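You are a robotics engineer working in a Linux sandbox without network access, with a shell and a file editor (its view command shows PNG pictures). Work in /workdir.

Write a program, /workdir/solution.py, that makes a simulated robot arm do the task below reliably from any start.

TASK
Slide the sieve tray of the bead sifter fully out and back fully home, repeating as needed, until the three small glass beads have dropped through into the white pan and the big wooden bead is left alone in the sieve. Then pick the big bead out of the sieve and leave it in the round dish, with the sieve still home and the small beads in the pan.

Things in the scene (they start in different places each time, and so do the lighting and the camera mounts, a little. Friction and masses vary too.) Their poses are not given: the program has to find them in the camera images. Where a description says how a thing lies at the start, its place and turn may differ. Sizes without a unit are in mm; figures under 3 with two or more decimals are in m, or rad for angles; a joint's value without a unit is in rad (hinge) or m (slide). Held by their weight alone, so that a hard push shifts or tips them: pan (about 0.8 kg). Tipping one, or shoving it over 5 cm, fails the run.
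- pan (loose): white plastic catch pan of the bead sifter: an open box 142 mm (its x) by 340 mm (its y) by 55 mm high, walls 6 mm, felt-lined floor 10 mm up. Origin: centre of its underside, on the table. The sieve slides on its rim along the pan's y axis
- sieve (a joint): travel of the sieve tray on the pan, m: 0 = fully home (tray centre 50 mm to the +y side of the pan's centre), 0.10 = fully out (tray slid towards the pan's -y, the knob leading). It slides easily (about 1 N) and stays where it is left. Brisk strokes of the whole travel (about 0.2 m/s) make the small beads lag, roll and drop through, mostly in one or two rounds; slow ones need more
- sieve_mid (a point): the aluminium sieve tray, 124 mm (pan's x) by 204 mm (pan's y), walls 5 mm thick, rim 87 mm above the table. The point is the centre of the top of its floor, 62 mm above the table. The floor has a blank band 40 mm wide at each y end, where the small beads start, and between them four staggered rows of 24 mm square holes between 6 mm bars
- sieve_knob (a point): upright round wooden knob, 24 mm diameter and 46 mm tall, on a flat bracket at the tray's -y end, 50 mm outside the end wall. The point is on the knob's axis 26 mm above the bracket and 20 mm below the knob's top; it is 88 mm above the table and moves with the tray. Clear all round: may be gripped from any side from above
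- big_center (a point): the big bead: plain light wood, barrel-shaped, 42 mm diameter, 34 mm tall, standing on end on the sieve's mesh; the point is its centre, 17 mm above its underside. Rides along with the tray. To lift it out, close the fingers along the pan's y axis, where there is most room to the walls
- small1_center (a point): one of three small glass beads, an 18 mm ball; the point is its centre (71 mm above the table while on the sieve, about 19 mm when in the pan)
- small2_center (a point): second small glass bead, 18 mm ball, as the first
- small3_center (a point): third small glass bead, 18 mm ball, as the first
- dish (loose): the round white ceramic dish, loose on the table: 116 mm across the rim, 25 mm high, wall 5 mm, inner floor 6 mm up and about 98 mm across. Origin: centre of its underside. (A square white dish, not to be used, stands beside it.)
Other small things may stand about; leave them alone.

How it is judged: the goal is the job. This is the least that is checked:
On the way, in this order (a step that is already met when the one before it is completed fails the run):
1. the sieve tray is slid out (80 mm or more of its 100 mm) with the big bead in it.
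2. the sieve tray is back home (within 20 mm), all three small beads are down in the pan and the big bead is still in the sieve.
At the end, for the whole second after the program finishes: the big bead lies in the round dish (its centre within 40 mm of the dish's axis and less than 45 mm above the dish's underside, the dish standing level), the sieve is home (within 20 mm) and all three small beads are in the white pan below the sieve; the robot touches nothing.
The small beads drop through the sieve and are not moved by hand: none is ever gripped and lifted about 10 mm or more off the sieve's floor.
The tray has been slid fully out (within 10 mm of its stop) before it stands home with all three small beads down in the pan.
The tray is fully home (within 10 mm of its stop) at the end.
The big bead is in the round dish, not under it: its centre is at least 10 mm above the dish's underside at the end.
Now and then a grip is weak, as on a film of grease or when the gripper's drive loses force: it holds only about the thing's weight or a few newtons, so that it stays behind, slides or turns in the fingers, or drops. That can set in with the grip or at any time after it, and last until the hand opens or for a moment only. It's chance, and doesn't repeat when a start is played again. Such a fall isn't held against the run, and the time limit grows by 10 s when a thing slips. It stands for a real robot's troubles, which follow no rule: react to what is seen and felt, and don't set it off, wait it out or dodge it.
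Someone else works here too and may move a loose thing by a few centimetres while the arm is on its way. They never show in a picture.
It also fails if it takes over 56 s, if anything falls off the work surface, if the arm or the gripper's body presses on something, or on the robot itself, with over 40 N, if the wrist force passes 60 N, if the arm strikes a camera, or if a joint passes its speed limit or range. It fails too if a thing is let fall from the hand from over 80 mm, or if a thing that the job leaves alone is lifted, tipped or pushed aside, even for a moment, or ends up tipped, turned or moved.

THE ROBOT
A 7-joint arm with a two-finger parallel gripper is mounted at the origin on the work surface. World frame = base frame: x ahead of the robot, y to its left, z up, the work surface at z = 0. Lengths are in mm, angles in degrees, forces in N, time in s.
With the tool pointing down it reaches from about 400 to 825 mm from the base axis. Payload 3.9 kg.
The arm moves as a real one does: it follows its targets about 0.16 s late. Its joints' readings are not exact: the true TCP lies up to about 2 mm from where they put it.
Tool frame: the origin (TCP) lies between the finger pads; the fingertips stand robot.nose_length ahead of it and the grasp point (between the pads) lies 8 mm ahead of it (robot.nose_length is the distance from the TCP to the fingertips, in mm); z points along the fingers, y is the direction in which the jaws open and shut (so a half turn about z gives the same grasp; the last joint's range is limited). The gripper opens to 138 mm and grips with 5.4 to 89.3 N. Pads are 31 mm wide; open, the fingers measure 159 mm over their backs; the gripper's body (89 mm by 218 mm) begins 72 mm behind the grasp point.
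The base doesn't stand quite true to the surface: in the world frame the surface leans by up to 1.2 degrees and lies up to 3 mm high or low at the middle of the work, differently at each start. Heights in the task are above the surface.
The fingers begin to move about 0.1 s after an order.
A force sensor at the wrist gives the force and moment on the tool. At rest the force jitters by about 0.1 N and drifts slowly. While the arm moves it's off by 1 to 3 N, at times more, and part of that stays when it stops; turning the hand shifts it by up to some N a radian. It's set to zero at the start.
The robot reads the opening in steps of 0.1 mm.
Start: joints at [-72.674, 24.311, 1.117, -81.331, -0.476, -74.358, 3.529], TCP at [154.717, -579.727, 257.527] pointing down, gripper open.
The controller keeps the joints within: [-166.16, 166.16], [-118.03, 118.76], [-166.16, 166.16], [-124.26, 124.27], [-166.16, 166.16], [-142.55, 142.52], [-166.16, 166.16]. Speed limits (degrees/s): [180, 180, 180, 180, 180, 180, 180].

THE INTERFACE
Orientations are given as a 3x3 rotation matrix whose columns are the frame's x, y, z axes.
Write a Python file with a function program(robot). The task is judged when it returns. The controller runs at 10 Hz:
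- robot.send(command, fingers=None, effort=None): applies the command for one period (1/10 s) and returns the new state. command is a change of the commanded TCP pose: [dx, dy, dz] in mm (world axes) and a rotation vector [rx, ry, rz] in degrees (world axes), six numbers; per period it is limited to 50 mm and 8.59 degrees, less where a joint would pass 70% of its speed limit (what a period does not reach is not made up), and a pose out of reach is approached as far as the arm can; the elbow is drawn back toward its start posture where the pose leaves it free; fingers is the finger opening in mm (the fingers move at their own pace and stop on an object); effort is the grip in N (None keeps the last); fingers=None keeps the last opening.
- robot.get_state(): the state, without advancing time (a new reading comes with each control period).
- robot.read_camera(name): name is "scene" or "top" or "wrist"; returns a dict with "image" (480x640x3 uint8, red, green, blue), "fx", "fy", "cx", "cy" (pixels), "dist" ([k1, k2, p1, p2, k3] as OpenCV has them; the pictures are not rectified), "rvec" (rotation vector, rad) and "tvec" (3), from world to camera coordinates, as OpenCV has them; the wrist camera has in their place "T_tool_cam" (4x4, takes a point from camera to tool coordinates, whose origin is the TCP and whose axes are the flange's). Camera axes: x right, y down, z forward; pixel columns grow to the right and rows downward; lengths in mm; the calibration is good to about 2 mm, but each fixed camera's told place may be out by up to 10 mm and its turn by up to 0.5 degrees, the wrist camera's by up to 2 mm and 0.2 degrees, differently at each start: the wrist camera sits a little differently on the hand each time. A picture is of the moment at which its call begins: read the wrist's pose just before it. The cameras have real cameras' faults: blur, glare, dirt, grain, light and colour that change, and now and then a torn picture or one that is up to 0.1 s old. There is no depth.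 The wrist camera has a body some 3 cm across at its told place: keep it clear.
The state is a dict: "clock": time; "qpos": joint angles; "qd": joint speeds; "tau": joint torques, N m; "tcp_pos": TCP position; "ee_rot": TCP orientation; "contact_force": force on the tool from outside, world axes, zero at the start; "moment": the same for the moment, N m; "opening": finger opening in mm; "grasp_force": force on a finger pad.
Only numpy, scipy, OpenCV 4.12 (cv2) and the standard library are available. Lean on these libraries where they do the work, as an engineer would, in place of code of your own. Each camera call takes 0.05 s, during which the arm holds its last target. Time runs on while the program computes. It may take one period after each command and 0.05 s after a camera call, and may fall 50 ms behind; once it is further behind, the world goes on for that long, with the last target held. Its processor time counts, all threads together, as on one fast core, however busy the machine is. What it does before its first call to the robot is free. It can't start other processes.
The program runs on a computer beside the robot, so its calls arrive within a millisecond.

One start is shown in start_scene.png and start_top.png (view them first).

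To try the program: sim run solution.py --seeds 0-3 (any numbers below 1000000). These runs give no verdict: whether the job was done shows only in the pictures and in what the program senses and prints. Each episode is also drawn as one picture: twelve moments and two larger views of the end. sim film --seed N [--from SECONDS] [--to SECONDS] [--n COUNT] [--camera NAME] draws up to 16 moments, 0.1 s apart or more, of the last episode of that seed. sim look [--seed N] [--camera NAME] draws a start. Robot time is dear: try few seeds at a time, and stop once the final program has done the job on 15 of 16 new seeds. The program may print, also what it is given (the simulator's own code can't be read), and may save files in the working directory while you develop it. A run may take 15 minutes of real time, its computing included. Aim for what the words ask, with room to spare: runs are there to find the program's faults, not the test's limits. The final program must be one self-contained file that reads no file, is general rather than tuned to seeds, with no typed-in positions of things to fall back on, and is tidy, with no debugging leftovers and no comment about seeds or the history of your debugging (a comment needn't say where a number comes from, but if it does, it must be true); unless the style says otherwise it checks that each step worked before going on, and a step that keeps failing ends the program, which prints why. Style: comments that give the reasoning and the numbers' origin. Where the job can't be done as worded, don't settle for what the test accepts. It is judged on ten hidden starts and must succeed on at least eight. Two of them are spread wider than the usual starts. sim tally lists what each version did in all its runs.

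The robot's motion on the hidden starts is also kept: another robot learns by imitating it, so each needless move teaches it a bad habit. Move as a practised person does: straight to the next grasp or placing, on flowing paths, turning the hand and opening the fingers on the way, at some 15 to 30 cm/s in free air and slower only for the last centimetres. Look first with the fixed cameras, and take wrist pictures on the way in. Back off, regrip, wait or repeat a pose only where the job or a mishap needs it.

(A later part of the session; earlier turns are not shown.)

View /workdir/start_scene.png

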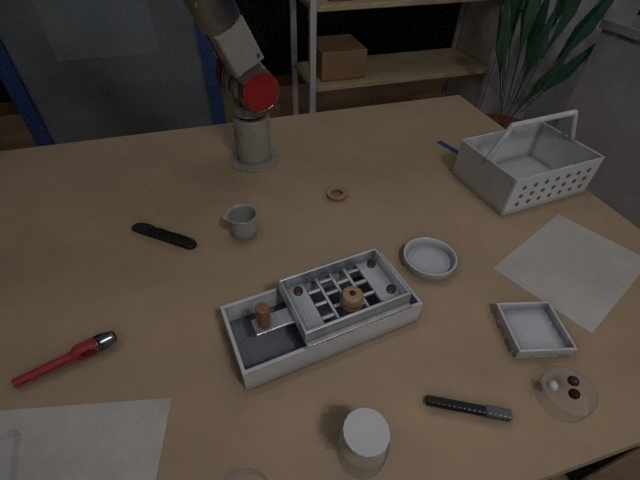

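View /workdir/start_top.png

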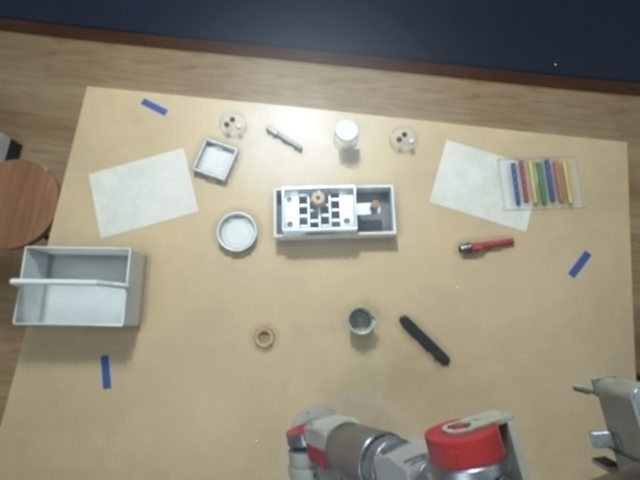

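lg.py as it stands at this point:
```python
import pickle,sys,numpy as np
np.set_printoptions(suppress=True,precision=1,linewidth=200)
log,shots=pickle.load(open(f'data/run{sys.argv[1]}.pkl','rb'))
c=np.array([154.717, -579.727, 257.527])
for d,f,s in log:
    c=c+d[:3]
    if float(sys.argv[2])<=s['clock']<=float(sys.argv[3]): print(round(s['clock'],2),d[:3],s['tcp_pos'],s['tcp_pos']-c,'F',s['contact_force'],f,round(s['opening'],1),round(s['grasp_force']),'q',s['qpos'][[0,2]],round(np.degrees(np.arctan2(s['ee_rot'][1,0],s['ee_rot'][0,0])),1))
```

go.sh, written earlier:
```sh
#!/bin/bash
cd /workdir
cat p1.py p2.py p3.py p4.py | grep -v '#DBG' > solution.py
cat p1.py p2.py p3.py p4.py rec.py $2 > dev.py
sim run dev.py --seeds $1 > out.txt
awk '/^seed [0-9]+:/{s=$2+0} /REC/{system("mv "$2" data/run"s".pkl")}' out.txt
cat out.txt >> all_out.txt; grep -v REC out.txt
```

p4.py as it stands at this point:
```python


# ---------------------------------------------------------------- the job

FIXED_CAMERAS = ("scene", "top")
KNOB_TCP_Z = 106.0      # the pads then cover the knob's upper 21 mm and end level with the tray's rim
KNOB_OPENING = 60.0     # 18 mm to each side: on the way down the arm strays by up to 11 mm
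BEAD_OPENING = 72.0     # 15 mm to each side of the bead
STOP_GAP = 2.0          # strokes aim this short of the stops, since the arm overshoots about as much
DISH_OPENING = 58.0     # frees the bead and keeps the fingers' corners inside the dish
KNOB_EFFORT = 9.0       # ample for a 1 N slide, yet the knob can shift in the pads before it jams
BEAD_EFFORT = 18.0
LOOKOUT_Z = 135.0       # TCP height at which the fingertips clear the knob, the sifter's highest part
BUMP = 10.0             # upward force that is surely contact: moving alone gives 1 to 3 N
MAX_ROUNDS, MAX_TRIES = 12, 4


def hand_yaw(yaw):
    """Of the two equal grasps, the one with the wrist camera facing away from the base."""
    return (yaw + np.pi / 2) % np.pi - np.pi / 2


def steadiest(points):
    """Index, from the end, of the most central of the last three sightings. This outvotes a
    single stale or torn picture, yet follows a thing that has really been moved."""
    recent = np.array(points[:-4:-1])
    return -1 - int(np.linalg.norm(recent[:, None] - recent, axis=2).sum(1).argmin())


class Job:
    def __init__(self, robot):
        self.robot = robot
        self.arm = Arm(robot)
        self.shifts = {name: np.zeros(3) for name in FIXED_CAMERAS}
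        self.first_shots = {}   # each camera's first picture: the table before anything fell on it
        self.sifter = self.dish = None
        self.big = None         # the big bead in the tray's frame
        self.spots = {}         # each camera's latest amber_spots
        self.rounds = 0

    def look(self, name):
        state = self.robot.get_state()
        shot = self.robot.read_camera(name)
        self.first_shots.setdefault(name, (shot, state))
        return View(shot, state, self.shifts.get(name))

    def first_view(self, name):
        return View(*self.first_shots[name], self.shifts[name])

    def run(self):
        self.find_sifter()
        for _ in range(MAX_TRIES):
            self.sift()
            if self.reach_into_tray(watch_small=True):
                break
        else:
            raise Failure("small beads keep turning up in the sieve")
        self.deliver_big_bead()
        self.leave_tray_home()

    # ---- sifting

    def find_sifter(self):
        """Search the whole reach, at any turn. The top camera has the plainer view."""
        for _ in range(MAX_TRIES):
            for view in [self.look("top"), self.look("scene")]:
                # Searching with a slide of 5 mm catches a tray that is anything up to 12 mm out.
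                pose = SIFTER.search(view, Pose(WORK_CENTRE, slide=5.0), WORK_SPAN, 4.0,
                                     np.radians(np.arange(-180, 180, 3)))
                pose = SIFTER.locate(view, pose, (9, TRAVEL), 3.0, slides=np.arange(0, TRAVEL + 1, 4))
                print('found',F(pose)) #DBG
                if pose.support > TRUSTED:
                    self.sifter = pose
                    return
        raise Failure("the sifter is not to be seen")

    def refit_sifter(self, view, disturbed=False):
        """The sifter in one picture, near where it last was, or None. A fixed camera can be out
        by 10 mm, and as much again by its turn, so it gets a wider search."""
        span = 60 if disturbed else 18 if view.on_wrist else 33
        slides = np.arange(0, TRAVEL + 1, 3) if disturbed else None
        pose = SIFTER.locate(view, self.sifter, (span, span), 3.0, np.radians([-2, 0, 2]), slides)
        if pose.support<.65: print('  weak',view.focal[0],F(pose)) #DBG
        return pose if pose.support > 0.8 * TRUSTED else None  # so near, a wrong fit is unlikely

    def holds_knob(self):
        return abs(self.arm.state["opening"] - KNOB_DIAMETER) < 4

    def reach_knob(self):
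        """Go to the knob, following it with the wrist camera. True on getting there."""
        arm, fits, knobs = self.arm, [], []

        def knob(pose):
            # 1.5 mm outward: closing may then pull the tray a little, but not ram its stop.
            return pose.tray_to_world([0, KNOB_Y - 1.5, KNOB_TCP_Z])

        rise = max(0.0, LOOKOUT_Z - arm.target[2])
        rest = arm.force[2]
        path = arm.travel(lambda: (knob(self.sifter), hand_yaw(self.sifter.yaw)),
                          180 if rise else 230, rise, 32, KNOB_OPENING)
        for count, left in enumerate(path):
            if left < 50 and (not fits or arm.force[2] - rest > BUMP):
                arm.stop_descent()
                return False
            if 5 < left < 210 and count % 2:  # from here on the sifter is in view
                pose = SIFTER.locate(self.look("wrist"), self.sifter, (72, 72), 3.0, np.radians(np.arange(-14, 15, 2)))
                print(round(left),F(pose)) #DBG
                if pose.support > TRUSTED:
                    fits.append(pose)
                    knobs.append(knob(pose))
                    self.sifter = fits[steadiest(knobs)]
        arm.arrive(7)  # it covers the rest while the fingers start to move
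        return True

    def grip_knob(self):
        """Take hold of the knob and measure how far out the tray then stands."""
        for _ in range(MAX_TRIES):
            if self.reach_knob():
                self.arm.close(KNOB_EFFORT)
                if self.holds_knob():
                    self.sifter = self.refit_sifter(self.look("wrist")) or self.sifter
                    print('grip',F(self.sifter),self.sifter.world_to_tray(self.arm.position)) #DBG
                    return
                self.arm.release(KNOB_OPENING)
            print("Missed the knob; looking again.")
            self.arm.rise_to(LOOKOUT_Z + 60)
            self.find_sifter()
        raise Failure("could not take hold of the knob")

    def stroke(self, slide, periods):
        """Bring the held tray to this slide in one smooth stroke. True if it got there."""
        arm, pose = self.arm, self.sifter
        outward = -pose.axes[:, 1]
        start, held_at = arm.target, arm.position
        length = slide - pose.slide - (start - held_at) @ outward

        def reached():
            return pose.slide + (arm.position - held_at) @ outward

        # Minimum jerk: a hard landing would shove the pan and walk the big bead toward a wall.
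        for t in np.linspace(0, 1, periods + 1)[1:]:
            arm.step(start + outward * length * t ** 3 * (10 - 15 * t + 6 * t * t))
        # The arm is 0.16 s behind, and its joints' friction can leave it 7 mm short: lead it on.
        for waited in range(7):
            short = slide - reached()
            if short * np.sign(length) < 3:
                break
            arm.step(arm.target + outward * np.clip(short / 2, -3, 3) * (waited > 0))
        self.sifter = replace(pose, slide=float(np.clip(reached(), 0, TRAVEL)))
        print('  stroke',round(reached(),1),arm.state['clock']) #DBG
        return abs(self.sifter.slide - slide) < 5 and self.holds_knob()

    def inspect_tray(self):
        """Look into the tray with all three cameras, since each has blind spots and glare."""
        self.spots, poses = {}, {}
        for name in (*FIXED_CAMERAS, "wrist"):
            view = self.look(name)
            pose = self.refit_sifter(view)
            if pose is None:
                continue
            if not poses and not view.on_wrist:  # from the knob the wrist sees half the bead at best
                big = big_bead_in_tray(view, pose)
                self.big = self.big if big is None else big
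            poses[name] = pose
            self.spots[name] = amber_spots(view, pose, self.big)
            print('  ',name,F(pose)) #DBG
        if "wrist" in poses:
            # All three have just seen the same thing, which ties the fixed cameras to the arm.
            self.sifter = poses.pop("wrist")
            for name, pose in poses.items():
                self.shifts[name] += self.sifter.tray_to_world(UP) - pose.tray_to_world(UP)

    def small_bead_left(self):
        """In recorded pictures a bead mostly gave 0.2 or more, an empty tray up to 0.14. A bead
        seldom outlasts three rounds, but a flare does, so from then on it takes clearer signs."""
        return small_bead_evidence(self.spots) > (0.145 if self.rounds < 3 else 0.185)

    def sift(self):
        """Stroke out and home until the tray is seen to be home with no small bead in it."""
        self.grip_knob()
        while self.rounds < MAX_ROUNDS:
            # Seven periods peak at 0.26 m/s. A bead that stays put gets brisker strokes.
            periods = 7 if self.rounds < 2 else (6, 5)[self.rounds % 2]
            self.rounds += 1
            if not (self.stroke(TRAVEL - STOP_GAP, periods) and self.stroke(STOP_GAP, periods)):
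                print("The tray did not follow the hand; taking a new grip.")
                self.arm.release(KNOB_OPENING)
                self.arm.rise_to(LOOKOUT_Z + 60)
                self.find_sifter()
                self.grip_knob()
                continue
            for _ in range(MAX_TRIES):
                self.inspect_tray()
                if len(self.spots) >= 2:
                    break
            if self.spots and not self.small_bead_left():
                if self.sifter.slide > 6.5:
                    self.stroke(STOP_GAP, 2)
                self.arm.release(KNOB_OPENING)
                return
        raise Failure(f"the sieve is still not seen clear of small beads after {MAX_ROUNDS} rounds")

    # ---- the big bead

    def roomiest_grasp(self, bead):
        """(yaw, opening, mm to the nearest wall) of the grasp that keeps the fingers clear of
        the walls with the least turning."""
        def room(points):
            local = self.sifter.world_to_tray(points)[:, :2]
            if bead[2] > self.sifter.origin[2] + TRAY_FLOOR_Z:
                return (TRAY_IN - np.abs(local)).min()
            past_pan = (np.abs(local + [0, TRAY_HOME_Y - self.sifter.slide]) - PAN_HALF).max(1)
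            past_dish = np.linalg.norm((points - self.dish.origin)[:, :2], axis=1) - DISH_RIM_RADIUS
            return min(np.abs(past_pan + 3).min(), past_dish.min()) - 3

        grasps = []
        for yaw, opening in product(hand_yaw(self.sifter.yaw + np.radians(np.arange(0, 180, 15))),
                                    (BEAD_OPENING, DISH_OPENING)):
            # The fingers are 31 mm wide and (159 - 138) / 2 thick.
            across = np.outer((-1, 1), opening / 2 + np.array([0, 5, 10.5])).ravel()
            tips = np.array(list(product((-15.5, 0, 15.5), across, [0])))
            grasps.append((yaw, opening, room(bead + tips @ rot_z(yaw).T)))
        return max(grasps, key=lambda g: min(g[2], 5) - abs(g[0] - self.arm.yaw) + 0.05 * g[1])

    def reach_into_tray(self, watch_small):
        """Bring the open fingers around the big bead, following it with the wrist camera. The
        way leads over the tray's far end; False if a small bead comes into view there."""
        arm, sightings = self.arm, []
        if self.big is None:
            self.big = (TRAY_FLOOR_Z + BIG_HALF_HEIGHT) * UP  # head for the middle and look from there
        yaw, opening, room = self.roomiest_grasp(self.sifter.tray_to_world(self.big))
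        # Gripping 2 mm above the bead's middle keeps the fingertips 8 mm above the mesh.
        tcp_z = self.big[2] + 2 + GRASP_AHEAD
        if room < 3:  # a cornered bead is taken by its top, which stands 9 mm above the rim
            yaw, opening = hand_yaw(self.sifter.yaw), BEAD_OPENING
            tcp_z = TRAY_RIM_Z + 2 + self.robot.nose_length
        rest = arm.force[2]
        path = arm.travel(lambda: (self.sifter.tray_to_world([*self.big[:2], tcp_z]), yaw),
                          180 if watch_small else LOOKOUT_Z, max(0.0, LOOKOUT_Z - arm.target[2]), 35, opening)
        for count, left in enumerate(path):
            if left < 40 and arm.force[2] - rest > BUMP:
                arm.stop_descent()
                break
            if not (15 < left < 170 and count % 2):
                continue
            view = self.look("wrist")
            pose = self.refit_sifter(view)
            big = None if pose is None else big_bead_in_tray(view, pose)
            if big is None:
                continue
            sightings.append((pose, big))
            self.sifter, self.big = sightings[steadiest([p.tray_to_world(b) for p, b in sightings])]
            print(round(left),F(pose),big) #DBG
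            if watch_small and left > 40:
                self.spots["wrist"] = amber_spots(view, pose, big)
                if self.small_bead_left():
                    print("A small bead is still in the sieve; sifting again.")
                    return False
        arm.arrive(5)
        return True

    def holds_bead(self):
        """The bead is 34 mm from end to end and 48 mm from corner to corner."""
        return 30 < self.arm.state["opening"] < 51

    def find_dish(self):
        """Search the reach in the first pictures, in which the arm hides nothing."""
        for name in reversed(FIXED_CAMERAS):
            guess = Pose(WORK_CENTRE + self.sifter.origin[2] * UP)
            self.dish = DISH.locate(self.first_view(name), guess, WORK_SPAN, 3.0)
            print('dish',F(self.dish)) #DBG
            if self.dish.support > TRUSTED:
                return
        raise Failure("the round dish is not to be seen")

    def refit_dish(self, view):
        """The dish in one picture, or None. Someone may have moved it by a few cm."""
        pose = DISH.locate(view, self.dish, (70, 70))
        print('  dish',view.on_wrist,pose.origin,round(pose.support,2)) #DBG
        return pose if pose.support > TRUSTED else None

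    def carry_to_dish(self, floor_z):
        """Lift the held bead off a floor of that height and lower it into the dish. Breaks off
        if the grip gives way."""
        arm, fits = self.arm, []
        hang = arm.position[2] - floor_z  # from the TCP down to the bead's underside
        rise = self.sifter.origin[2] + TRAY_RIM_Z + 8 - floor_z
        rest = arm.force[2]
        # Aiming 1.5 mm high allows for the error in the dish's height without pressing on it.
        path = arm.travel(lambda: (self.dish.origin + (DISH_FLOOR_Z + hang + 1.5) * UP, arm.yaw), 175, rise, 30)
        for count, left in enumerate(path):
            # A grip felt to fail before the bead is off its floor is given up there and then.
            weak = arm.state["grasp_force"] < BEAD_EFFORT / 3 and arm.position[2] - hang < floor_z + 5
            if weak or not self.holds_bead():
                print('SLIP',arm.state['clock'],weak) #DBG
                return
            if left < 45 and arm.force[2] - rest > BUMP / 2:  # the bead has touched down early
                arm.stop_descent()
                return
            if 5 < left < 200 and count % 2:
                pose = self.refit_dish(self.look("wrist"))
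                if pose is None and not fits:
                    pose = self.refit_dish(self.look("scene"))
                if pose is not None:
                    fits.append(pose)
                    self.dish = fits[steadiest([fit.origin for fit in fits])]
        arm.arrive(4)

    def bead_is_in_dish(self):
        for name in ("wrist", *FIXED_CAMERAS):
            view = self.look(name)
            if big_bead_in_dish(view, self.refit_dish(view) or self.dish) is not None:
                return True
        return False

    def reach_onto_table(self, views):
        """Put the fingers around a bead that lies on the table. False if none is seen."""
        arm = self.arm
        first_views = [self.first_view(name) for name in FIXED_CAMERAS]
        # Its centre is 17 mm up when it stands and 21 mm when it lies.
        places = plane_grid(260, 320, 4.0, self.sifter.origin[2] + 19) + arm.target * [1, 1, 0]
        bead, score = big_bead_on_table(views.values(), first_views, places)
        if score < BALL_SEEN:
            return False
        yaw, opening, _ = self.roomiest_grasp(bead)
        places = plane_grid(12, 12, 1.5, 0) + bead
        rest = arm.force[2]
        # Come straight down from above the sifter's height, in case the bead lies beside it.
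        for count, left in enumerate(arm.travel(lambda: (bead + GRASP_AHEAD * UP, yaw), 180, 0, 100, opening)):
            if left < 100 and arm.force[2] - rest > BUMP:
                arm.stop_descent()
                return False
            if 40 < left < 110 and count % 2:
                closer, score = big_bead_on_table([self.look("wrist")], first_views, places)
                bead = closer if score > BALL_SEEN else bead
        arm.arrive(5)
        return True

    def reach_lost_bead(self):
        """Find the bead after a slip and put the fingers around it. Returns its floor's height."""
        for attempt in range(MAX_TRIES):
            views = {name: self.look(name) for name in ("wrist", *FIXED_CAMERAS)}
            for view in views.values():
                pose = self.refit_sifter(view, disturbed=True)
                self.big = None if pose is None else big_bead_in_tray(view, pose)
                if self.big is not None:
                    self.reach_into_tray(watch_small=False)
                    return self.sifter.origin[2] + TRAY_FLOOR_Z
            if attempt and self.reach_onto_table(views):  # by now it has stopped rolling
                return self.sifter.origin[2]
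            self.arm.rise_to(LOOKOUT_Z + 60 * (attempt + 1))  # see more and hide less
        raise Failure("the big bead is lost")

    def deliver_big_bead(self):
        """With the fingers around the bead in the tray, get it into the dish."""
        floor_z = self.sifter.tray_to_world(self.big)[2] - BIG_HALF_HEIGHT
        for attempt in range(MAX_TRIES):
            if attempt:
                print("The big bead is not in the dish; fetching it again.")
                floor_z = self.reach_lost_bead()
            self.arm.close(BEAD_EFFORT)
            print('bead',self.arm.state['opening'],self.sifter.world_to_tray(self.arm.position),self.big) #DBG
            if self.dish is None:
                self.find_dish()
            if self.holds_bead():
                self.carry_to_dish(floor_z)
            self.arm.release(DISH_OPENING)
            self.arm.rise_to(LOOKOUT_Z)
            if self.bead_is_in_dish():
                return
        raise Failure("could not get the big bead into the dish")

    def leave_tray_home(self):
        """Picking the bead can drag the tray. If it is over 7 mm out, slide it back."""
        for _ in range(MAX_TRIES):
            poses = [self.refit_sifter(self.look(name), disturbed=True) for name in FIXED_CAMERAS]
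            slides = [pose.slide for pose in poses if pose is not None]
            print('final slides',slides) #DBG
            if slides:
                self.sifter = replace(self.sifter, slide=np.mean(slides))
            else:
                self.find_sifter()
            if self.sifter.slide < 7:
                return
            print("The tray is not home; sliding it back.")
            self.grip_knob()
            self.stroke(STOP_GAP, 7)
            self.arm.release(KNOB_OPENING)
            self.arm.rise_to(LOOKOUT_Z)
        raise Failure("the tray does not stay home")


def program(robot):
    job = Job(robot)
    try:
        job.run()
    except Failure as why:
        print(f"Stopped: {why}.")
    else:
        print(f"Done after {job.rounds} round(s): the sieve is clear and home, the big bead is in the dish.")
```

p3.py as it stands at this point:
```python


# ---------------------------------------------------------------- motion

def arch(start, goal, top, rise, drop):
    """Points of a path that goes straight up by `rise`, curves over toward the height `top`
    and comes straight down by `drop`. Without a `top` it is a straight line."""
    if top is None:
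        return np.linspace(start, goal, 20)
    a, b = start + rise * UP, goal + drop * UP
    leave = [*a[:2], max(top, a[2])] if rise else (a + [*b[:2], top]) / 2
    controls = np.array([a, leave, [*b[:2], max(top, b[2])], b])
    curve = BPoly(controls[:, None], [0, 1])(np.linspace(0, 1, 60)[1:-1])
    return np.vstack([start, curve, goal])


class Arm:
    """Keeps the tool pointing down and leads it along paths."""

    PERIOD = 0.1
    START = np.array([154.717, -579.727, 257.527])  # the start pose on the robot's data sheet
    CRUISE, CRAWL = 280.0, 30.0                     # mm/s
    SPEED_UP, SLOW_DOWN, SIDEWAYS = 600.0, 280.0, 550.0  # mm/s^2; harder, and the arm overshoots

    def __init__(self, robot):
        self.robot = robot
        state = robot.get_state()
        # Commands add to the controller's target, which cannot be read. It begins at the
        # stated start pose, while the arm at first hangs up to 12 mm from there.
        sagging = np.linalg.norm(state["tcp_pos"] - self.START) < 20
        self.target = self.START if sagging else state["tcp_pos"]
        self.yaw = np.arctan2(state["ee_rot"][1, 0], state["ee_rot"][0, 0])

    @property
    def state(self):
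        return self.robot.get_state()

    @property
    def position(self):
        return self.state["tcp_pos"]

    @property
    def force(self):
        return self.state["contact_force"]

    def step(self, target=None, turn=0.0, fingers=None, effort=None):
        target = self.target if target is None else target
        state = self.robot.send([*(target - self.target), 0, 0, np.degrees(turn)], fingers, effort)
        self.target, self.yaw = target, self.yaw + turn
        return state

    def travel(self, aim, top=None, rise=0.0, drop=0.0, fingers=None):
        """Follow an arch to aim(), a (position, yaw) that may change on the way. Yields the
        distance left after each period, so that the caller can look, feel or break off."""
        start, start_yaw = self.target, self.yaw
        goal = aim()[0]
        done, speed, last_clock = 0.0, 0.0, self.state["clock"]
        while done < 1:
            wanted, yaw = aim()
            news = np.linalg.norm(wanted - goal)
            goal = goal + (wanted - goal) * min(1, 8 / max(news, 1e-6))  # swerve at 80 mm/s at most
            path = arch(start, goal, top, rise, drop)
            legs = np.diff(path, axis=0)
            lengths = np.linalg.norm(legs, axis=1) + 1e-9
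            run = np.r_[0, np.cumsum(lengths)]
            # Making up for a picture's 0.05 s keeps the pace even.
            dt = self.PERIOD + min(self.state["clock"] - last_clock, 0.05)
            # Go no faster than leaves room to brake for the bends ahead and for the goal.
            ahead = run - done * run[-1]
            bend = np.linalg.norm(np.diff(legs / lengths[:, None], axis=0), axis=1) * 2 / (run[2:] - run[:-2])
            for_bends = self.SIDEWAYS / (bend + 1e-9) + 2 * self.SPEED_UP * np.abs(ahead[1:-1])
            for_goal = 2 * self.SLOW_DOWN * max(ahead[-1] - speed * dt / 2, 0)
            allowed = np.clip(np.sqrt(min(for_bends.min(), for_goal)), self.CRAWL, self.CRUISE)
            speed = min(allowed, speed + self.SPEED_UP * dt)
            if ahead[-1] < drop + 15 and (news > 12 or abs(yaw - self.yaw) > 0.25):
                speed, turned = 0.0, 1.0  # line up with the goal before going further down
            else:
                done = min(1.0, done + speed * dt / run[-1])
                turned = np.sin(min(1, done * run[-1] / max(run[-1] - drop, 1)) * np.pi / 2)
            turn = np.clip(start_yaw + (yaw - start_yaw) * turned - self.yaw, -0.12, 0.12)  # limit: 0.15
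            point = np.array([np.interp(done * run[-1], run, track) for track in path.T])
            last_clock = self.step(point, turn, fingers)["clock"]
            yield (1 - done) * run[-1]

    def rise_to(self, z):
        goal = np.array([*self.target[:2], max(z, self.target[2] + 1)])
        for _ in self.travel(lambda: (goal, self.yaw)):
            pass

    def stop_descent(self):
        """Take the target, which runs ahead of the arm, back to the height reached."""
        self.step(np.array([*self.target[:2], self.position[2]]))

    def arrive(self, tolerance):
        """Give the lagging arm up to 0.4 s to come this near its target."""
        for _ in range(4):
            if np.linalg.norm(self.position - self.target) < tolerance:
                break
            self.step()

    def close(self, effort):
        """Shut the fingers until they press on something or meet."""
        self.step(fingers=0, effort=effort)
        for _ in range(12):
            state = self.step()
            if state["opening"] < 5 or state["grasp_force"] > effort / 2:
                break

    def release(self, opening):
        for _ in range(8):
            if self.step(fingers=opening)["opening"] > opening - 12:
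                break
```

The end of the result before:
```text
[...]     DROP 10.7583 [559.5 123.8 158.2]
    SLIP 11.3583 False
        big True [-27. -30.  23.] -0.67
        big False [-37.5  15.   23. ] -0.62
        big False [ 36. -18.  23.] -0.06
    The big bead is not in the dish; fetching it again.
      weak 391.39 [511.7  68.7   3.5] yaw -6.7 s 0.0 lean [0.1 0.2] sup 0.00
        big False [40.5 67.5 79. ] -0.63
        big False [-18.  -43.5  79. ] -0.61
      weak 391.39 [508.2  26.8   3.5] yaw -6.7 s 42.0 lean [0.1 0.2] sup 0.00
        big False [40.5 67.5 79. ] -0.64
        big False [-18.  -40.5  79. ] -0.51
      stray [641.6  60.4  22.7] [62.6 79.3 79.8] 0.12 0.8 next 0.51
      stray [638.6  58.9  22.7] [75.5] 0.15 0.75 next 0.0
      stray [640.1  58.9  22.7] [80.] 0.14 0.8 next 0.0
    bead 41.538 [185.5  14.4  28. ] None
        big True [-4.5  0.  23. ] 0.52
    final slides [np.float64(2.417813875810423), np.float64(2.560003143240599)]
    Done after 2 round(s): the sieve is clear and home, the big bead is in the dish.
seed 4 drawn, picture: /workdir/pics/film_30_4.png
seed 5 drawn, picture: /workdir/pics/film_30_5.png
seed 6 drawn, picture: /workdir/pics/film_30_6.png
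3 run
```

```bash
cd /workdir; python3 lg.py 5 11.5 15; echo; python3 lg.py 4 2.8 5.6; sim film --seed 5 --from 13.2 --to 14.1 --n 6
```

View /workdir/pics/film_30_5.png

```text
11.59 [ 0.   0.  10.8] [618.7 292.6 161.3] [  0.3  -0.1 -16.7] F [-1.6 -2.2  0.4] None 58.0 0 q [25.   5.3] -7.1
11.69 [0.  0.  8.1] [618.9 292.5 172.9] [  0.6  -0.2 -13.1] F [-2.7 -3.4  1.2] None 58.0 0 q [25.   5.3] -7.1
11.79 [0.  0.  5.2] [618.8 292.4 181.9] [ 0.4 -0.3 -9.4] F [-3.1 -3.4  0.5] None 58.0 0 q [25.   5.3] -7.1
11.89 [0. 0. 3.] [618.6 292.5 188.2] [ 0.3 -0.2 -6.1] F [-2.2 -3.7  0.7] None 58.0 0 q [25.   5.3] -7.1
11.99 [0.  0.  0.7] [618.4 292.8 192.1] [ 0.1  0.1 -2.9] F [-2.1 -2.9  0.2] None 58.0 0 q [25.1  5.3] -7.1
12.7 [-2.  -5.6 -0.5] [618.3 292.7 195.3] [1.9 5.7 0.8] F [-2.4 -2.7 -0.8] 72.0 58.0 0 q [25.1  5.2] -7.0
12.8 [ -4.  -11.3  -1. ] [618.9 291.5 197.8] [ 6.5 15.8  4.3] F [-0.8 -1.5  1.1] 72.0 69.1 0 q [25.   5.1] -6.9
12.9 [ -6.  -16.9  -1.6] [615.1 282.4 196.6] [ 8.8 23.6  4.7] F [-2.6 -1.9 -1.1] 72.0 71.6 0 q [24.6  4.8] -6.9
13.0 [ -8.  -22.5  -2.5] [609.8 267.3 194.4] [11.5 30.8  5.1] F [-3.3 -2.6 -0.5] 72.0 71.9 0 q [23.9  4.3] -7.0
13.1 [ -9.3 -26.1  -3.9] [603.2 247.5 192.5] [14.3 37.2  7.2] F [-2.6 -0.7 -0.7] 72.0 72.0 0 q [22.9  3.7] -7.0
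13.2 [ -9.2 -25.8  -5.7] [595.3 223.5 189.6] [15.6 39.1  9.9] F [-2.9 -1.6 -2.3] 72.0 72.0 0 q [21.6  3. ] -7.0
13.3 [ -8.9 -24.9  -9. ] [586.9 198.  184.8] [16.1 38.5 14.1] F [-3.5 -1.9 -0.3] 72.0 72.0 0 q [20.2  2.3] -7.1
13.4 [ -7.  -19.7 -12.9] [578.3 173.  177.4] [14.5 33.1 19.5] F [-3.1 -2.6  1. ] 72.0 72.0 0 q [18.7  1.6] -7.1
13.5 [ -3.8 -10.6 -14. ] [569.9 150.9 166.6] [ 9.8 21.6 22.8] F [-2.5 -3.6  0.7] 72.0 72.0 0 q [17.4  0.9] -7.2
13.6 [ -1.5  -4.3 -14.7] [564.2 133.6 153.6] [ 5.7  8.5 24.5] F [-2.9 -2.4 -0.6] 72.0 72.0 0 q [16.2  0.5] -7.6
13.75 [  4.4  -0.3 -25.2] [563.2 119.7 139.5] [ 0.4 -5.  35.5] F [-1.8 -5.1  2.8] 72.0 72.0 0 q [15.5 -0.1] -8.0
13.85 [ -0.   -0.  -20.2] [564.3 123.  120.8] [ 1.5 -1.7 37.1] F [-2.5 -4.   0.4] 72.0 72.0 0 q [15.5  0.1] -7.6
14.0 [  1.5   1.5 -24.3] [565.9 124.7 104.4] [ 1.5 -1.5 44.9] F [-15.7  -0.4  56. ] 72.0 72.0 27 q [15.9  0. ] -7.5
14.1 [ 0.   0.  44.9] [576.  117.6 104.2] [11.6 -8.5 -0.2] F [-10.6  -1.4  63.7] None 72.0 32 q [15.9 -0.8] -8.4

2.87 [  0.3   0.2 -13. ] [ 614.2 -227.   153.6] [-1.4  7.6 23.6] F [ 5.6  1.2 -3.1] 60.0 60.0 0 q [-27.8  16. ] -13.7
3.02 [ -0.3  -0.4 -13.6] [ 619.5 -232.6  136.9] [ 4.3  2.4 20.5] F [ 5.2 -1.8 -1.5] 60.0 60.0 0 q [-27.2  14.9] -14.3
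3.12 [ 0.   0.  -6.2] [ 615.5 -239.9  125. ] [ 0.3 -4.8 14.7] F [ 4.1 -1.4 -1.7] 60.0 60.0 0 q [-26.9  13.8] -15.0
3.27 [ 0.4 -0.5 -3.3] [ 609.4 -246.7  113.5] [ -6.2 -11.2   6.5] F [ 3.2 -5.1 -2.1] 60.0 60.0 0 q [-27.2  13.1] -15.8
3.37 [ 0.   0.  -0.8] [ 612.9 -241.5  109.7] [-2.8 -6.   3.5] F [ 5.4 -1.2 -1.4] 60.0 60.0 0 q [-26.7  12.9] -15.3
3.47 [0. 0. 0.] [ 615.1 -236.7  107.7] [-0.6 -1.3  1.4] F [ 4.9 -2.1 -2.3] None 60.0 0 q [-26.1  12.6] -14.9
3.57 [0. 0. 0.] [ 616.1 -233.7  106.8] [0.4 1.8 0.5] F [ 5.  -1.9 -1.3] 0 60.0 0 q [-25.6  12.2] -14.6
3.67 [0. 0. 0.] [ 616.3 -231.8  106.1] [ 0.6  3.6 -0.1] F [ 4.3 -2.  -1.9] None 43.2 0 q [-25.2  11.9] -14.4
3.77 [0. 0. 0.] [ 616.1 -231.4  105.7] [ 0.4  4.1 -0.5] F [ 4.8 -1.7 -0.7] None 23.7 9 q [-25.   11.5] -14.3
3.92 [-0.5 -2.  -0. ] [ 616.  -231.4  105.6] [ 0.9  6.1 -0.6] F [ 4.5 -1.7  2.7] None 23.7 9 q [-24.8  11.3] -14.3
4.02 [ -2.7 -10.4  -0. ] [ 616.  -231.4  105.6] [ 3.5 16.5 -0.6] F [ 4.5 -1.8  3.8] None 23.7 9 q [-24.8  11.2] -14.3
4.12 [ -4.9 -19.2  -0. ] [ 614.7 -236.8  105.6] [ 7.2 30.4 -0.7] F [3.2 2.8 4.3] None 23.7 9 q [-25.2  10.9] -14.2
4.22 [ -5.8 -22.7  -0. ] [ 610.2 -254.5  105.7] [ 8.5 35.3 -0.5] F [3.3 0.2 5.4] None 23.7 9 q [-26.3  10.3] -14.3
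4.32 [ -4.9 -19.2  -0. ] [ 605.1 -275.5  105.9] [ 8.3 33.6 -0.4] F [ 2.6 -0.8  3.8] None 23.7 9 q [-27.8  10. ] -14.2
4.42 [ -2.7 -10.4  -0. ] [ 599.9 -295.9  106. ] [ 5.8 23.6 -0.2] F [ 3.1 -0.8  6.4] None 23.7 9 q [-29.4   9.6] -14.2
4.52 [-0.5 -2.  -0. ] [ 595.1 -314.2  106.1] [ 1.6  7.3 -0.1] F [ 5.  -0.4  4.9] None 23.7 9 q [-30.8   9.4] -14.6
4.62 [0. 0. 0.] [ 591.  -327.4  106.2] [-2.5 -6.  -0. ] F [ 5.  -0.7  5. ] None 23.7 9 q [-31.3   8.5] -15.2
4.72 [0.5 2.1 0. ] [ 589.9 -328.8  106.3] [-4.2 -9.3  0. ] F [ 4.1 -2.8  4.2] None 23.7 9 q [-31.3   8.3] -15.4
4.82 [ 2.8 10.8  0. ] [ 590.3 -327.5  106.3] [ -6.6 -18.8   0. ] F [ 3.7 -4.4  4.3] None 23.7 9 q [-31.    8.1] -15.4
4.92 [ 5.1 19.8  0. ] [ 592.6 -319.2  106.2] [ -9.4 -30.3   0. ] F [ 3.  -4.7  2.8] None 23.7 9 q [-30.1   7.9] -15.3
5.02 [ 6.  23.4  0. ] [ 598.4 -302.2  105.9] [ -9.6 -36.8  -0.3] F [ 1.5 -3.8 10.8] None 23.7 9 q [-28.5   7.8] -15.1
5.12 [ 5.1 19.8  0. ] [ 604.5 -280.5  105.8] [ -8.6 -34.9  -0.5] F [ 1.2 -2.7 10.7] None 23.7 9 q [-26.5   7.6] -14.9
5.22 [ 2.8 10.8  0. ] [ 610.1 -259.2  105.6] [ -5.7 -24.3  -0.6] F [ 1.8 -1.7 10.8] None 23.7 9 q [-24.6   7.4] -14.8
5.32 [0.5 2.1 0. ] [ 614.6 -241.6  105.4] [-1.8 -8.8 -0.8] F [ 1.  -1.4 11.9] None 23.7 9 q [-23.1   7.3] -14.7
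5.42 [0. 0. 0.] [ 618.3 -230.8  105.3] [ 1.9  1.9 -0.9] F [ 2.  -2.5  7.3] None 23.7 9 q [-21.9   7.1] -14.2
picture: /workdir/pics/part_2_5.png
```

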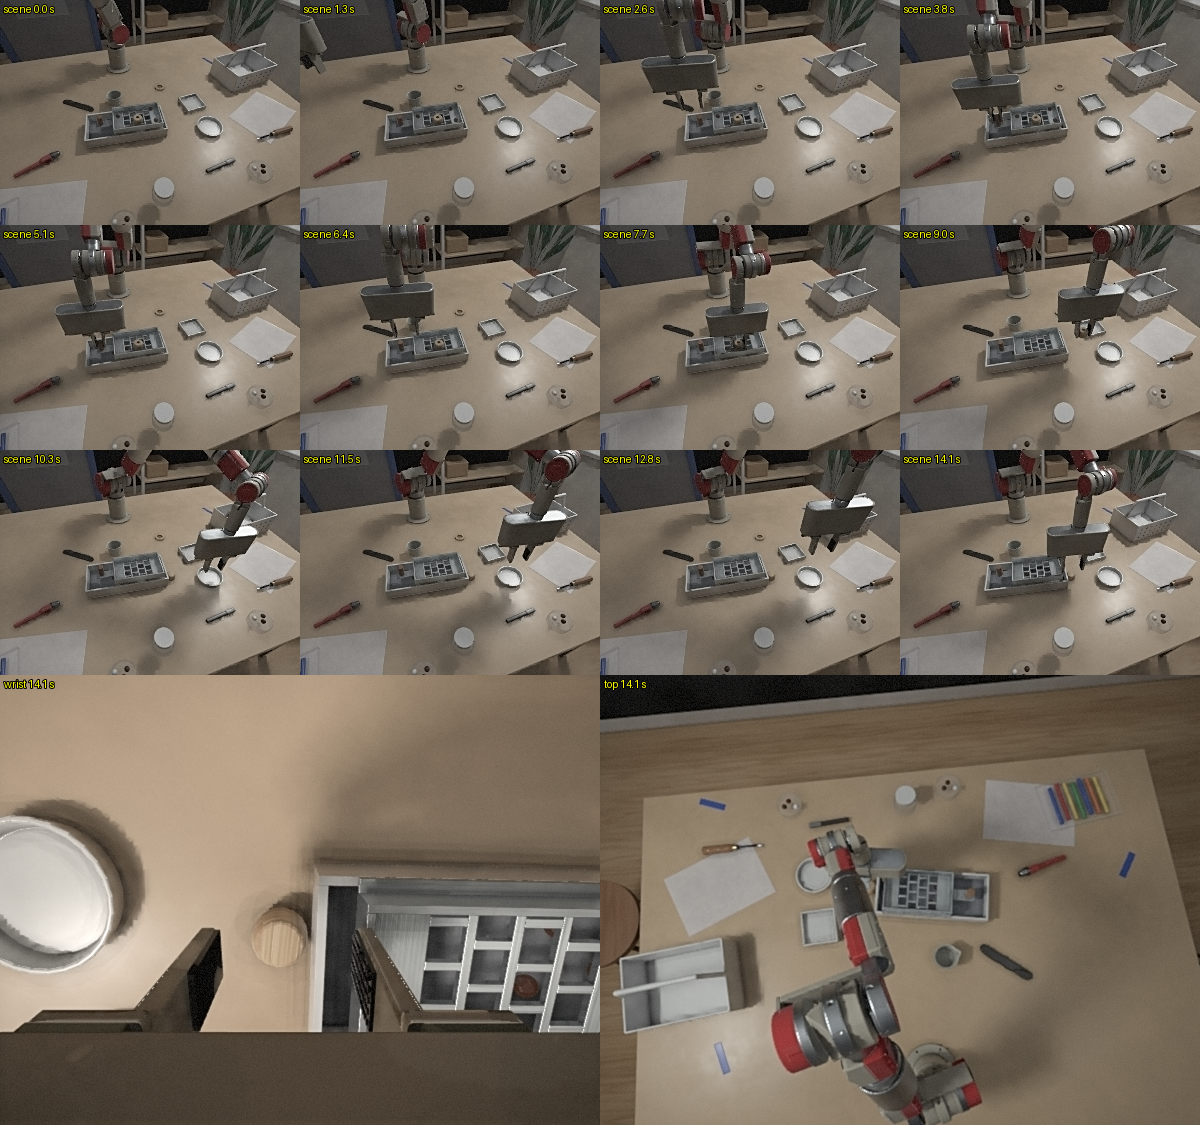

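```bash
cd /workdir; python3 - <<'E'
def rep(s,a,b):
    assert a in s,a
    return s.replace(a,b)
s=open('p4.py').read()
s=rep(s,"min(np.abs(past_pan + 3).min(), past_dish.min()) - 3","min(past_pan.min(), past_dish.min() - 2.5)  # half the dish's wall")
s=rep(s,'''        yaw, opening, _ = self.roomiest_grasp(bead)
''','''        yaw, opening, room = self.roomiest_grasp(bead)
        if room < -3:  # more than the error in the bead's place could explain
            raise Failure("there is no room for the fingers around the fallen bead")
''')
s=rep(s,'''        for name in ("wrist", *FIXED_CAMERAS):
            view = self.look(name)
            if big_bead_in_dish''','''        for name in ("wrist", "scene"):  # the arm hides the dish from the top camera
            view = self.look(name)
            if big_bead_in_dish''')
open('p4.py','w').write(s)
s=open('p3.py').read()
s=rep(s,"600.0, 280.0, 550.0","600.0, 280.0, 420.0")
s=rep(s,"CRUISE, CRAWL = 280.0, 30.0                     #","CRUISE, DESCEND, CRAWL = 280.0, 110.0, 30.0     #")
s=rep(s,'''            allowed = np.clip(np.sqrt(min(for_bends.min(), for_goal))''','''            for_drop = self.DESCEND ** 2 + 2 * self.SLOW_DOWN * max(ahead[-1] - drop, 0)
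            allowed = np.clip(np.sqrt(min(for_bends.min(), for_goal, for_drop))''')
s=rep(s,"for the bends ahead and for the goal.","for bends, the goal and the final drop.")
open('p3.py','w').write(s)
E
cat > brief.sh <<'E'
grep -vE '^    [0-9]+ \[|^      dish|^       (scene|top)|found|drawn|^    dish' | sed 's/  peaks (.*limit)//; s/np.float64//g' | cut -c1-170
E
./go.sh 5 drop.py | sh brief.sh; ./go.sh 7-14 | sh brief.sh
```

```text
seed 5: ran (21.95 s, 0.75 s of it while the program computed)
: {'wrist_N': 11.13, 'joint_speed': 0.4}
  printed:
    grip [507.3 -66.4  -4.1] yaw -7.3 s 4.2 lean [0.1 0. ] sup 0.90 [  -0.6 -151.   104.7]
      stroke 95.3 4.3
      stroke -1.8 5.1
       wrist [509.4 -63.9  -3.9] yaw -6.4 s 1.1 lean [ 0. -0.] sup 0.90
        small 0.07 [-47.5 -75.   71. ] [0.06, 0.0, 0.08]
        small 0.06 [-37.5  25.   71. ] [0.06, -1.0, 0.07]
        small 0.07 [42.5 82.5 71. ] [0.05, 0.0, 0.1]
        small 0.08 [40.  82.5 71. ] [0.07, 0.0, 0.08]
    bead 41.675999999999995 [19.4  1.3 89.1] [19.5  1.5 79. ]
    SLIP 8.05 True
        big False [-30.  27.  23.] -0.73
    The big bead is not in the dish; fetching it again.
    bead 41.4 [10.7 -1.5 89.3] [10.5 -1.5 79. ]
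    DROP 11.5 [575.2 143.3 156.8]
    SLIP 12.0 False
        big True [-18.  36.  23.] -0.68
        big False [-36.  18.  23.] -0.69
    The big bead is not in the dish; fetching it again.
      weak 391.39 [554.2 -20.6  -5. ] yaw -6.3 s 8.4 lean [-0. -0.] sup 0.24
        big False [ 40.5 -58.5  79. ] -0.49
        big False [-4.5 43.5 79. ] -0.85
      weak 391.39 [506.5 -65.3  -5.3] yaw -6.8 s -0.2 lean [-0. -0.] sup 0.46
        big True [-36.   13.5  79. ] -0.02
        big False [ 40.5 -48.   79. ] -0.49
        big False [-19.5  61.5  79. ] -0.86
      stray [572.4 211.7  14.1] [56.1 86.4 93.7] 0.15 0.9 next 0.61
      stray [573.9 208.7  14.1] [87.3] 0.12 0.87 next 0.0
      stray [573.9 210.2  14.1] [86.7] 0.14 0.87 next 0.0
      stray [570.9 213.2  14.1] [82.7] 0.15 0.83 next 0.0
    bead 41.4 [ 30.6 232.   26.9] None
    final slides [(0.4416689590408192), (0.9067094537318862)]
    Done after 1 round(s): the sieve is clear and home, the big bead is in the dish.
1 run
seed 7: ran (18.37 s, 0.32 s of it while the program computed)
: {'wrist_N': 9.9, 'joint_speed': 0.16}
  printed:
    grip [560.8  71.6   2.7] yaw -9.5 s 6.7 lean [0. 0.] sup 0.89 [  -1.  -151.4  102.9]
      stroke 98.8 4.8917
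      stroke 2.1 5.5917
       wrist [561.8  81.8   3.5] yaw -8.7 s 9.5 lean [ 0.1 -0. ] sup 0.81
        small 0.10 [-12.5 -62.5  71. ] [0.0, 0.0, 0.19]
      stroke 4.9 6.1417
        small 0.14 [ 22.5 -15.   71. ] [-1.0, -1.0, 0.41]
        small 0.09 [12.5 20.  71. ] [0.27, -1.0, -1.0]
    bead 41.4 [-4.1  1.4 89.5] [-4.5  1.5 79. ]
    final slides [(18.74687024990147), (18.55850174393438)]
    The tray is not home; sliding it back.
    grip [563.9  99.6   3.5] yaw -9.2 s 21.4 lean [ 0.1 -0. ] sup 1.00 [  -0.2 -151.4  104.2]
      stroke 4.5 16.0917
    final slides [(1.7797548879538942), (4.141855990328803)]
    Done after 1 round(s): the sieve is clear and home, the big bead is in the dish.
seed 8: ran (13.77 s, 0.32 s of it while the program computed)
: {'wrist_N': 17.83, 'joint_speed': 0.16}; upsets: ['dish was moved 16 mm at 9.8 s']
  printed:
    grip [594.2 115.7  -1.4] yaw 9.6 s 8.4 lean [ 0. -0.] sup 0.83 [   0.4 -150.   104.9]
      stroke 97.3 5.1
      stroke 1.1 6.0
       wrist [594.5 115.8  -1.3] yaw 9.0 s 1.9 lean [ 0. -0.] sup 0.83
        small 0.05 [ 22.5 -32.5  71. ] [0.05, -1.0, 0.1]
        small 0.05 [ 17.5 -32.5  71. ] [0.05, -1.0, 0.05]
        small 0.06 [-47.5  82.5  71. ] [0.05, 0.01, 0.06]
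        small 0.05 [ 42.5 -90.   71. ] [-1.0, -1.0, 0.08]
    bead 41.4 [15.1  2.7 89.3] [15.  3. 79.]
    final slides [(3.8840635829624297), (0.03735708509366023)]
    Done after 1 round(s): the sieve is clear and home, the big bead is in the dish.
seed 9: ran (14.37 s, 0.33 s of it while the program computed)
: {'wrist_N': 10.7, 'joint_speed': 0.17}; upsets: ['dish was moved 22 mm at 10.4 s']
  printed:
    grip [ 641.6 -181.5   -3.6] yaw 10.0 s 5.3 lean [-0.1  0.1] sup 0.87 [   1.1 -151.9  106.5]
      stroke 100.4 4.775
      stroke 4.0 5.875
       wrist [ 642.  -187.    -3.4] yaw 8.9 s -1.8 lean [-0.1  0.1] sup 0.88
        small 0.05 [-47.5 -75.   71. ] [0.07, 0.0, 0.04]
        big True [24.   4.5 79. ] 0.37
        big True [24.   4.5 79. ] 0.58
        small 0.06 [-50.   62.5  71. ] [0.06, -1.0, 0.06]
        small 0.05 [45.  82.5 71. ] [0.05, 0.05, 0.04]
    bead 41.538 [22.8  5.8 89.1] [22.5  4.5 79. ]
    final slides [(0.6645620054709214), (0.3573734881372915)]
    Done after 1 round(s): the sieve is clear and home, the big bead is in the dish.
seed 10: ran (13.6 s, 0.25 s of it while the program computed)
: {'wrist_N': 17.03, 'joint_speed': 0.17}
  printed:
    grip [ 539.8 -171.    -1. ] yaw -12.2 s 8.6 lean [0.  0.1] sup 0.93 [  -1.  -151.1  104.5]
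      stroke 100.9 4.15
      stroke 5.0 5.15
       wrist [ 539.9 -171.8   -1.5] yaw -12.3 s 4.8 lean [0.  0.1] sup 0.93
        small 0.10 [  0. -35.  71.] [0.1, -1.0, 0.1]
        small 0.08 [ -2.5 -30.   71. ] [0.1, -1.0, 0.08]
        small 0.10 [-10.  -42.5  71. ] [0.1, -1.0, 0.18]
        small 0.10 [-10.  -42.5  71. ] [0.1, -1.0, 0.31]
    bead 41.675999999999995 [18.   4.2 89.2] [18.   4.5 79. ]
    final slides [(-0.21290437109006338), (0.6710009349770986)]
    Done after 1 round(s): the sieve is clear and home, the big bead is in the dish.
seed 11: ran (13.95 s, 0.2 s of it while the program computed)
: {'wrist_N': 12.1, 'joint_speed': 0.19}
  printed:
    grip [516.5  32.3  -4.6] yaw -16.4 s 2.0 lean [-0. -0.] sup 0.72 [  -0.2 -148.1  106.4]
      stroke 95.3 4.75
      stroke -2.1 5.55
       wrist [518.4  39.1  -4.6] yaw -17.0 s 1.5 lean [-0. -0.] sup 0.87
        small 0.06 [-47.5  27.5  71. ] [0.18, -1.0, -1.0]
        small 0.06 [-45.  -72.5  71. ] [0.07, 0.01, 0.06]
        small 0.07 [-45.  -72.5  71. ] [0.07, 0.01, 0.08]
        small 0.07 [ 42.5 -90.   71. ] [-1.0, -1.0, 0.1]
    bead 41.675999999999995 [-19.6   2.4  88.9] [-19.5   3.   79. ]
    final slides [(2.5708586238684217), (2.1915076606309825)]
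    Done after 1 round(s): the sieve is clear and home, the big bead is in the dish.
seed 12: ran (23.21 s, 0.16 s of it while the program computed)
: {'wrist_N': 17.3, 'joint_speed': 0.21}
  printed:
    grip [456.4  60.3  -0.4] yaw -11.1 s 5.8 lean [-0.  -0.1] sup 0.85 [  -1.1 -149.3  105.4]
      stroke 96.4 4.6083
      stroke -0.2 5.4083
      weak 381.75 [461.3  63.5  -0.4] yaw -11.8 s 2.5 lean [-0. -0.] sup 0.53
       wrist [456.5  61.1  -0.6] yaw -11.0 s -1.4 lean [ 0.  -0.2] sup 0.87
        small 0.04 [-45.   82.5  71. ] [0.04, 0.04, -1.0]
        small 0.07 [ 45. -60.  71.] [-1.0, -1.0, 0.21]
        small 0.17 [ 45. -55.  71.] [-1.0, -1.0, 0.5]
    A small bead is still in the sieve; sifting again.
    grip [456.8  61.1  -0.3] yaw -11.1 s 1.2 lean [ 0.  -0.3] sup 0.83 [   0.3 -150.8  106.7]
      stroke 100.0 9.7583
      stroke 4.9 10.6583
      weak 381.75 [456.1  62.9  -0.4] yaw -12.3 s 5.7 lean [-0. -0.] sup 0.49
       wrist [456.6  60.4  -0.2] yaw -11.8 s 4.3 lean [ 0.  -0.1] sup 0.88
        small 0.05 [ 37.5 -85.   71. ] [0.04, -1.0, 0.06]
        small 0.17 [ 45.  -57.5  71. ] [-1.0, -1.0, 0.52]
    A small bead is still in the sieve; sifting again.
    grip [456.6  60.4  -0.3] yaw -11.8 s 5.9 lean [ 0.  -0.2] sup 0.88 [   0.1 -150.8  106.2]
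      stroke 100.5 14.5583
      stroke 3.2 15.6583
      weak 381.75 [456.5  60.5  -0.3] yaw -13.2 s 3.6 lean [-0. -0.] sup 0.58
       wrist [456.8  58.7  -0.2] yaw -12.8 s -0.2 lean [ 0.  -0.2] sup 0.90
        small 0.04 [-42.5  82.5  71. ] [0.04, 0.04, -1.0]
        small 0.09 [ 45.  -57.5  71. ] [-1.0, -1.0, 0.27]
        small 0.17 [ 45. -55.  71.] [-1.0, -1.0, 0.51]
        small 0.16 [ 45. -45.  71.] [-1.0, -1.0, 0.49]
    bead 41.675999999999995 [-5.7 15.  89.3] [-6. 15. 79.]
      weak 381.75 [458.9  64.7  -0.4] yaw -13.6 s 2.1 lean [-0. -0.] sup 0.56
    final slides [(2.1039179172194467), (1.4716311691171962)]
    Done after 3 round(s): the sieve is clear and home, the big bead is in the dish.
seed 13: ran (21.62 s, 0.23 s of it while the program computed)
: {'wrist_N': 12.33, 'joint_speed': 0.17}; upsets: ['dish was moved 32 mm at 7.7 s']
  printed:
    grip [563.4  39.9  -0.6] yaw -8.2 s 0.5 lean [ 0.  -0.1] sup 0.88 [  -2.  -149.7  104.3]
      stroke 101.3 4.975
      stroke 1.6 5.675
       wrist [571.7  45.   -0.6] yaw -8.4 s 1.5 lean [ 0. -0.] sup 0.72
        small 0.06 [-45.  80.  71.] [0.09, 0.03, -1.0]
        small 0.08 [-45.  80.  71.] [0.09, 0.03, 0.08]
        small 0.08 [-45.   82.5  71. ] [0.09, 0.03, 0.08]
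        small 0.06 [37.5 82.5 71. ] [0.05, 0.0, 0.07]
    bead 41.675999999999995 [16.8  4.3 89.4] [16.5  4.5 79. ]
    final slides [(46.63895061557705), (66.7331140524885)]
    The tray is not home; sliding it back.
    grip [575.9  84.8  -0.6] yaw -8.9 s 48.8 lean [0. 0.] sup 0.86 [  -0.2 -149.8  106.2]
      stroke 2.5 15.925
    final slides [(14.870749358993685), (15.020779684403767)]
    The tray is not home; sliding it back.
    grip [579.1 106.   -0.6] yaw -9.1 s 18.4 lean [0. 0.] sup 0.98 [   0.4 -150.4  106.9]
      stroke 4.5 19.425
    final slides [(4.06537629649155), (4.155347225011762)]
    Done after 1 round(s): the sieve is clear and home, the big bead is in the dish.
seed 14: ran (13.27 s, 0.17 s of it while the program computed)
: {'wrist_N': 9.0, 'joint_speed': 0.21}
  printed:
    grip [ 494.5 -152.1   -0.4] yaw 12.2 s 5.7 lean [-0. -0.] sup 0.80 [   0.6 -149.7  105.1]
      stroke 98.7 4.325
      stroke 3.6 5.125
       wrist [ 496.5 -152.2   -0.7] yaw 12.3 s -1.0 lean [-0. -0.] sup 0.81
        small 0.04 [35.  5. 71.] [0.04, -1.0, 0.05]
        small 0.06 [40. 35. 71.] [0.06, -1.0, 0.06]
        small 0.05 [-47.5  82.5  71. ] [0.05, 0.0, 0.05]
    bead 41.4 [-6.6  0.5 89.1] [-6.   1.5 79. ]
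    final slides [(1.516154224755303), (0.9012967306609801)]
    Done after 1 round(s): the sieve is clear and home, the big bead is in the dish.
8 run
```

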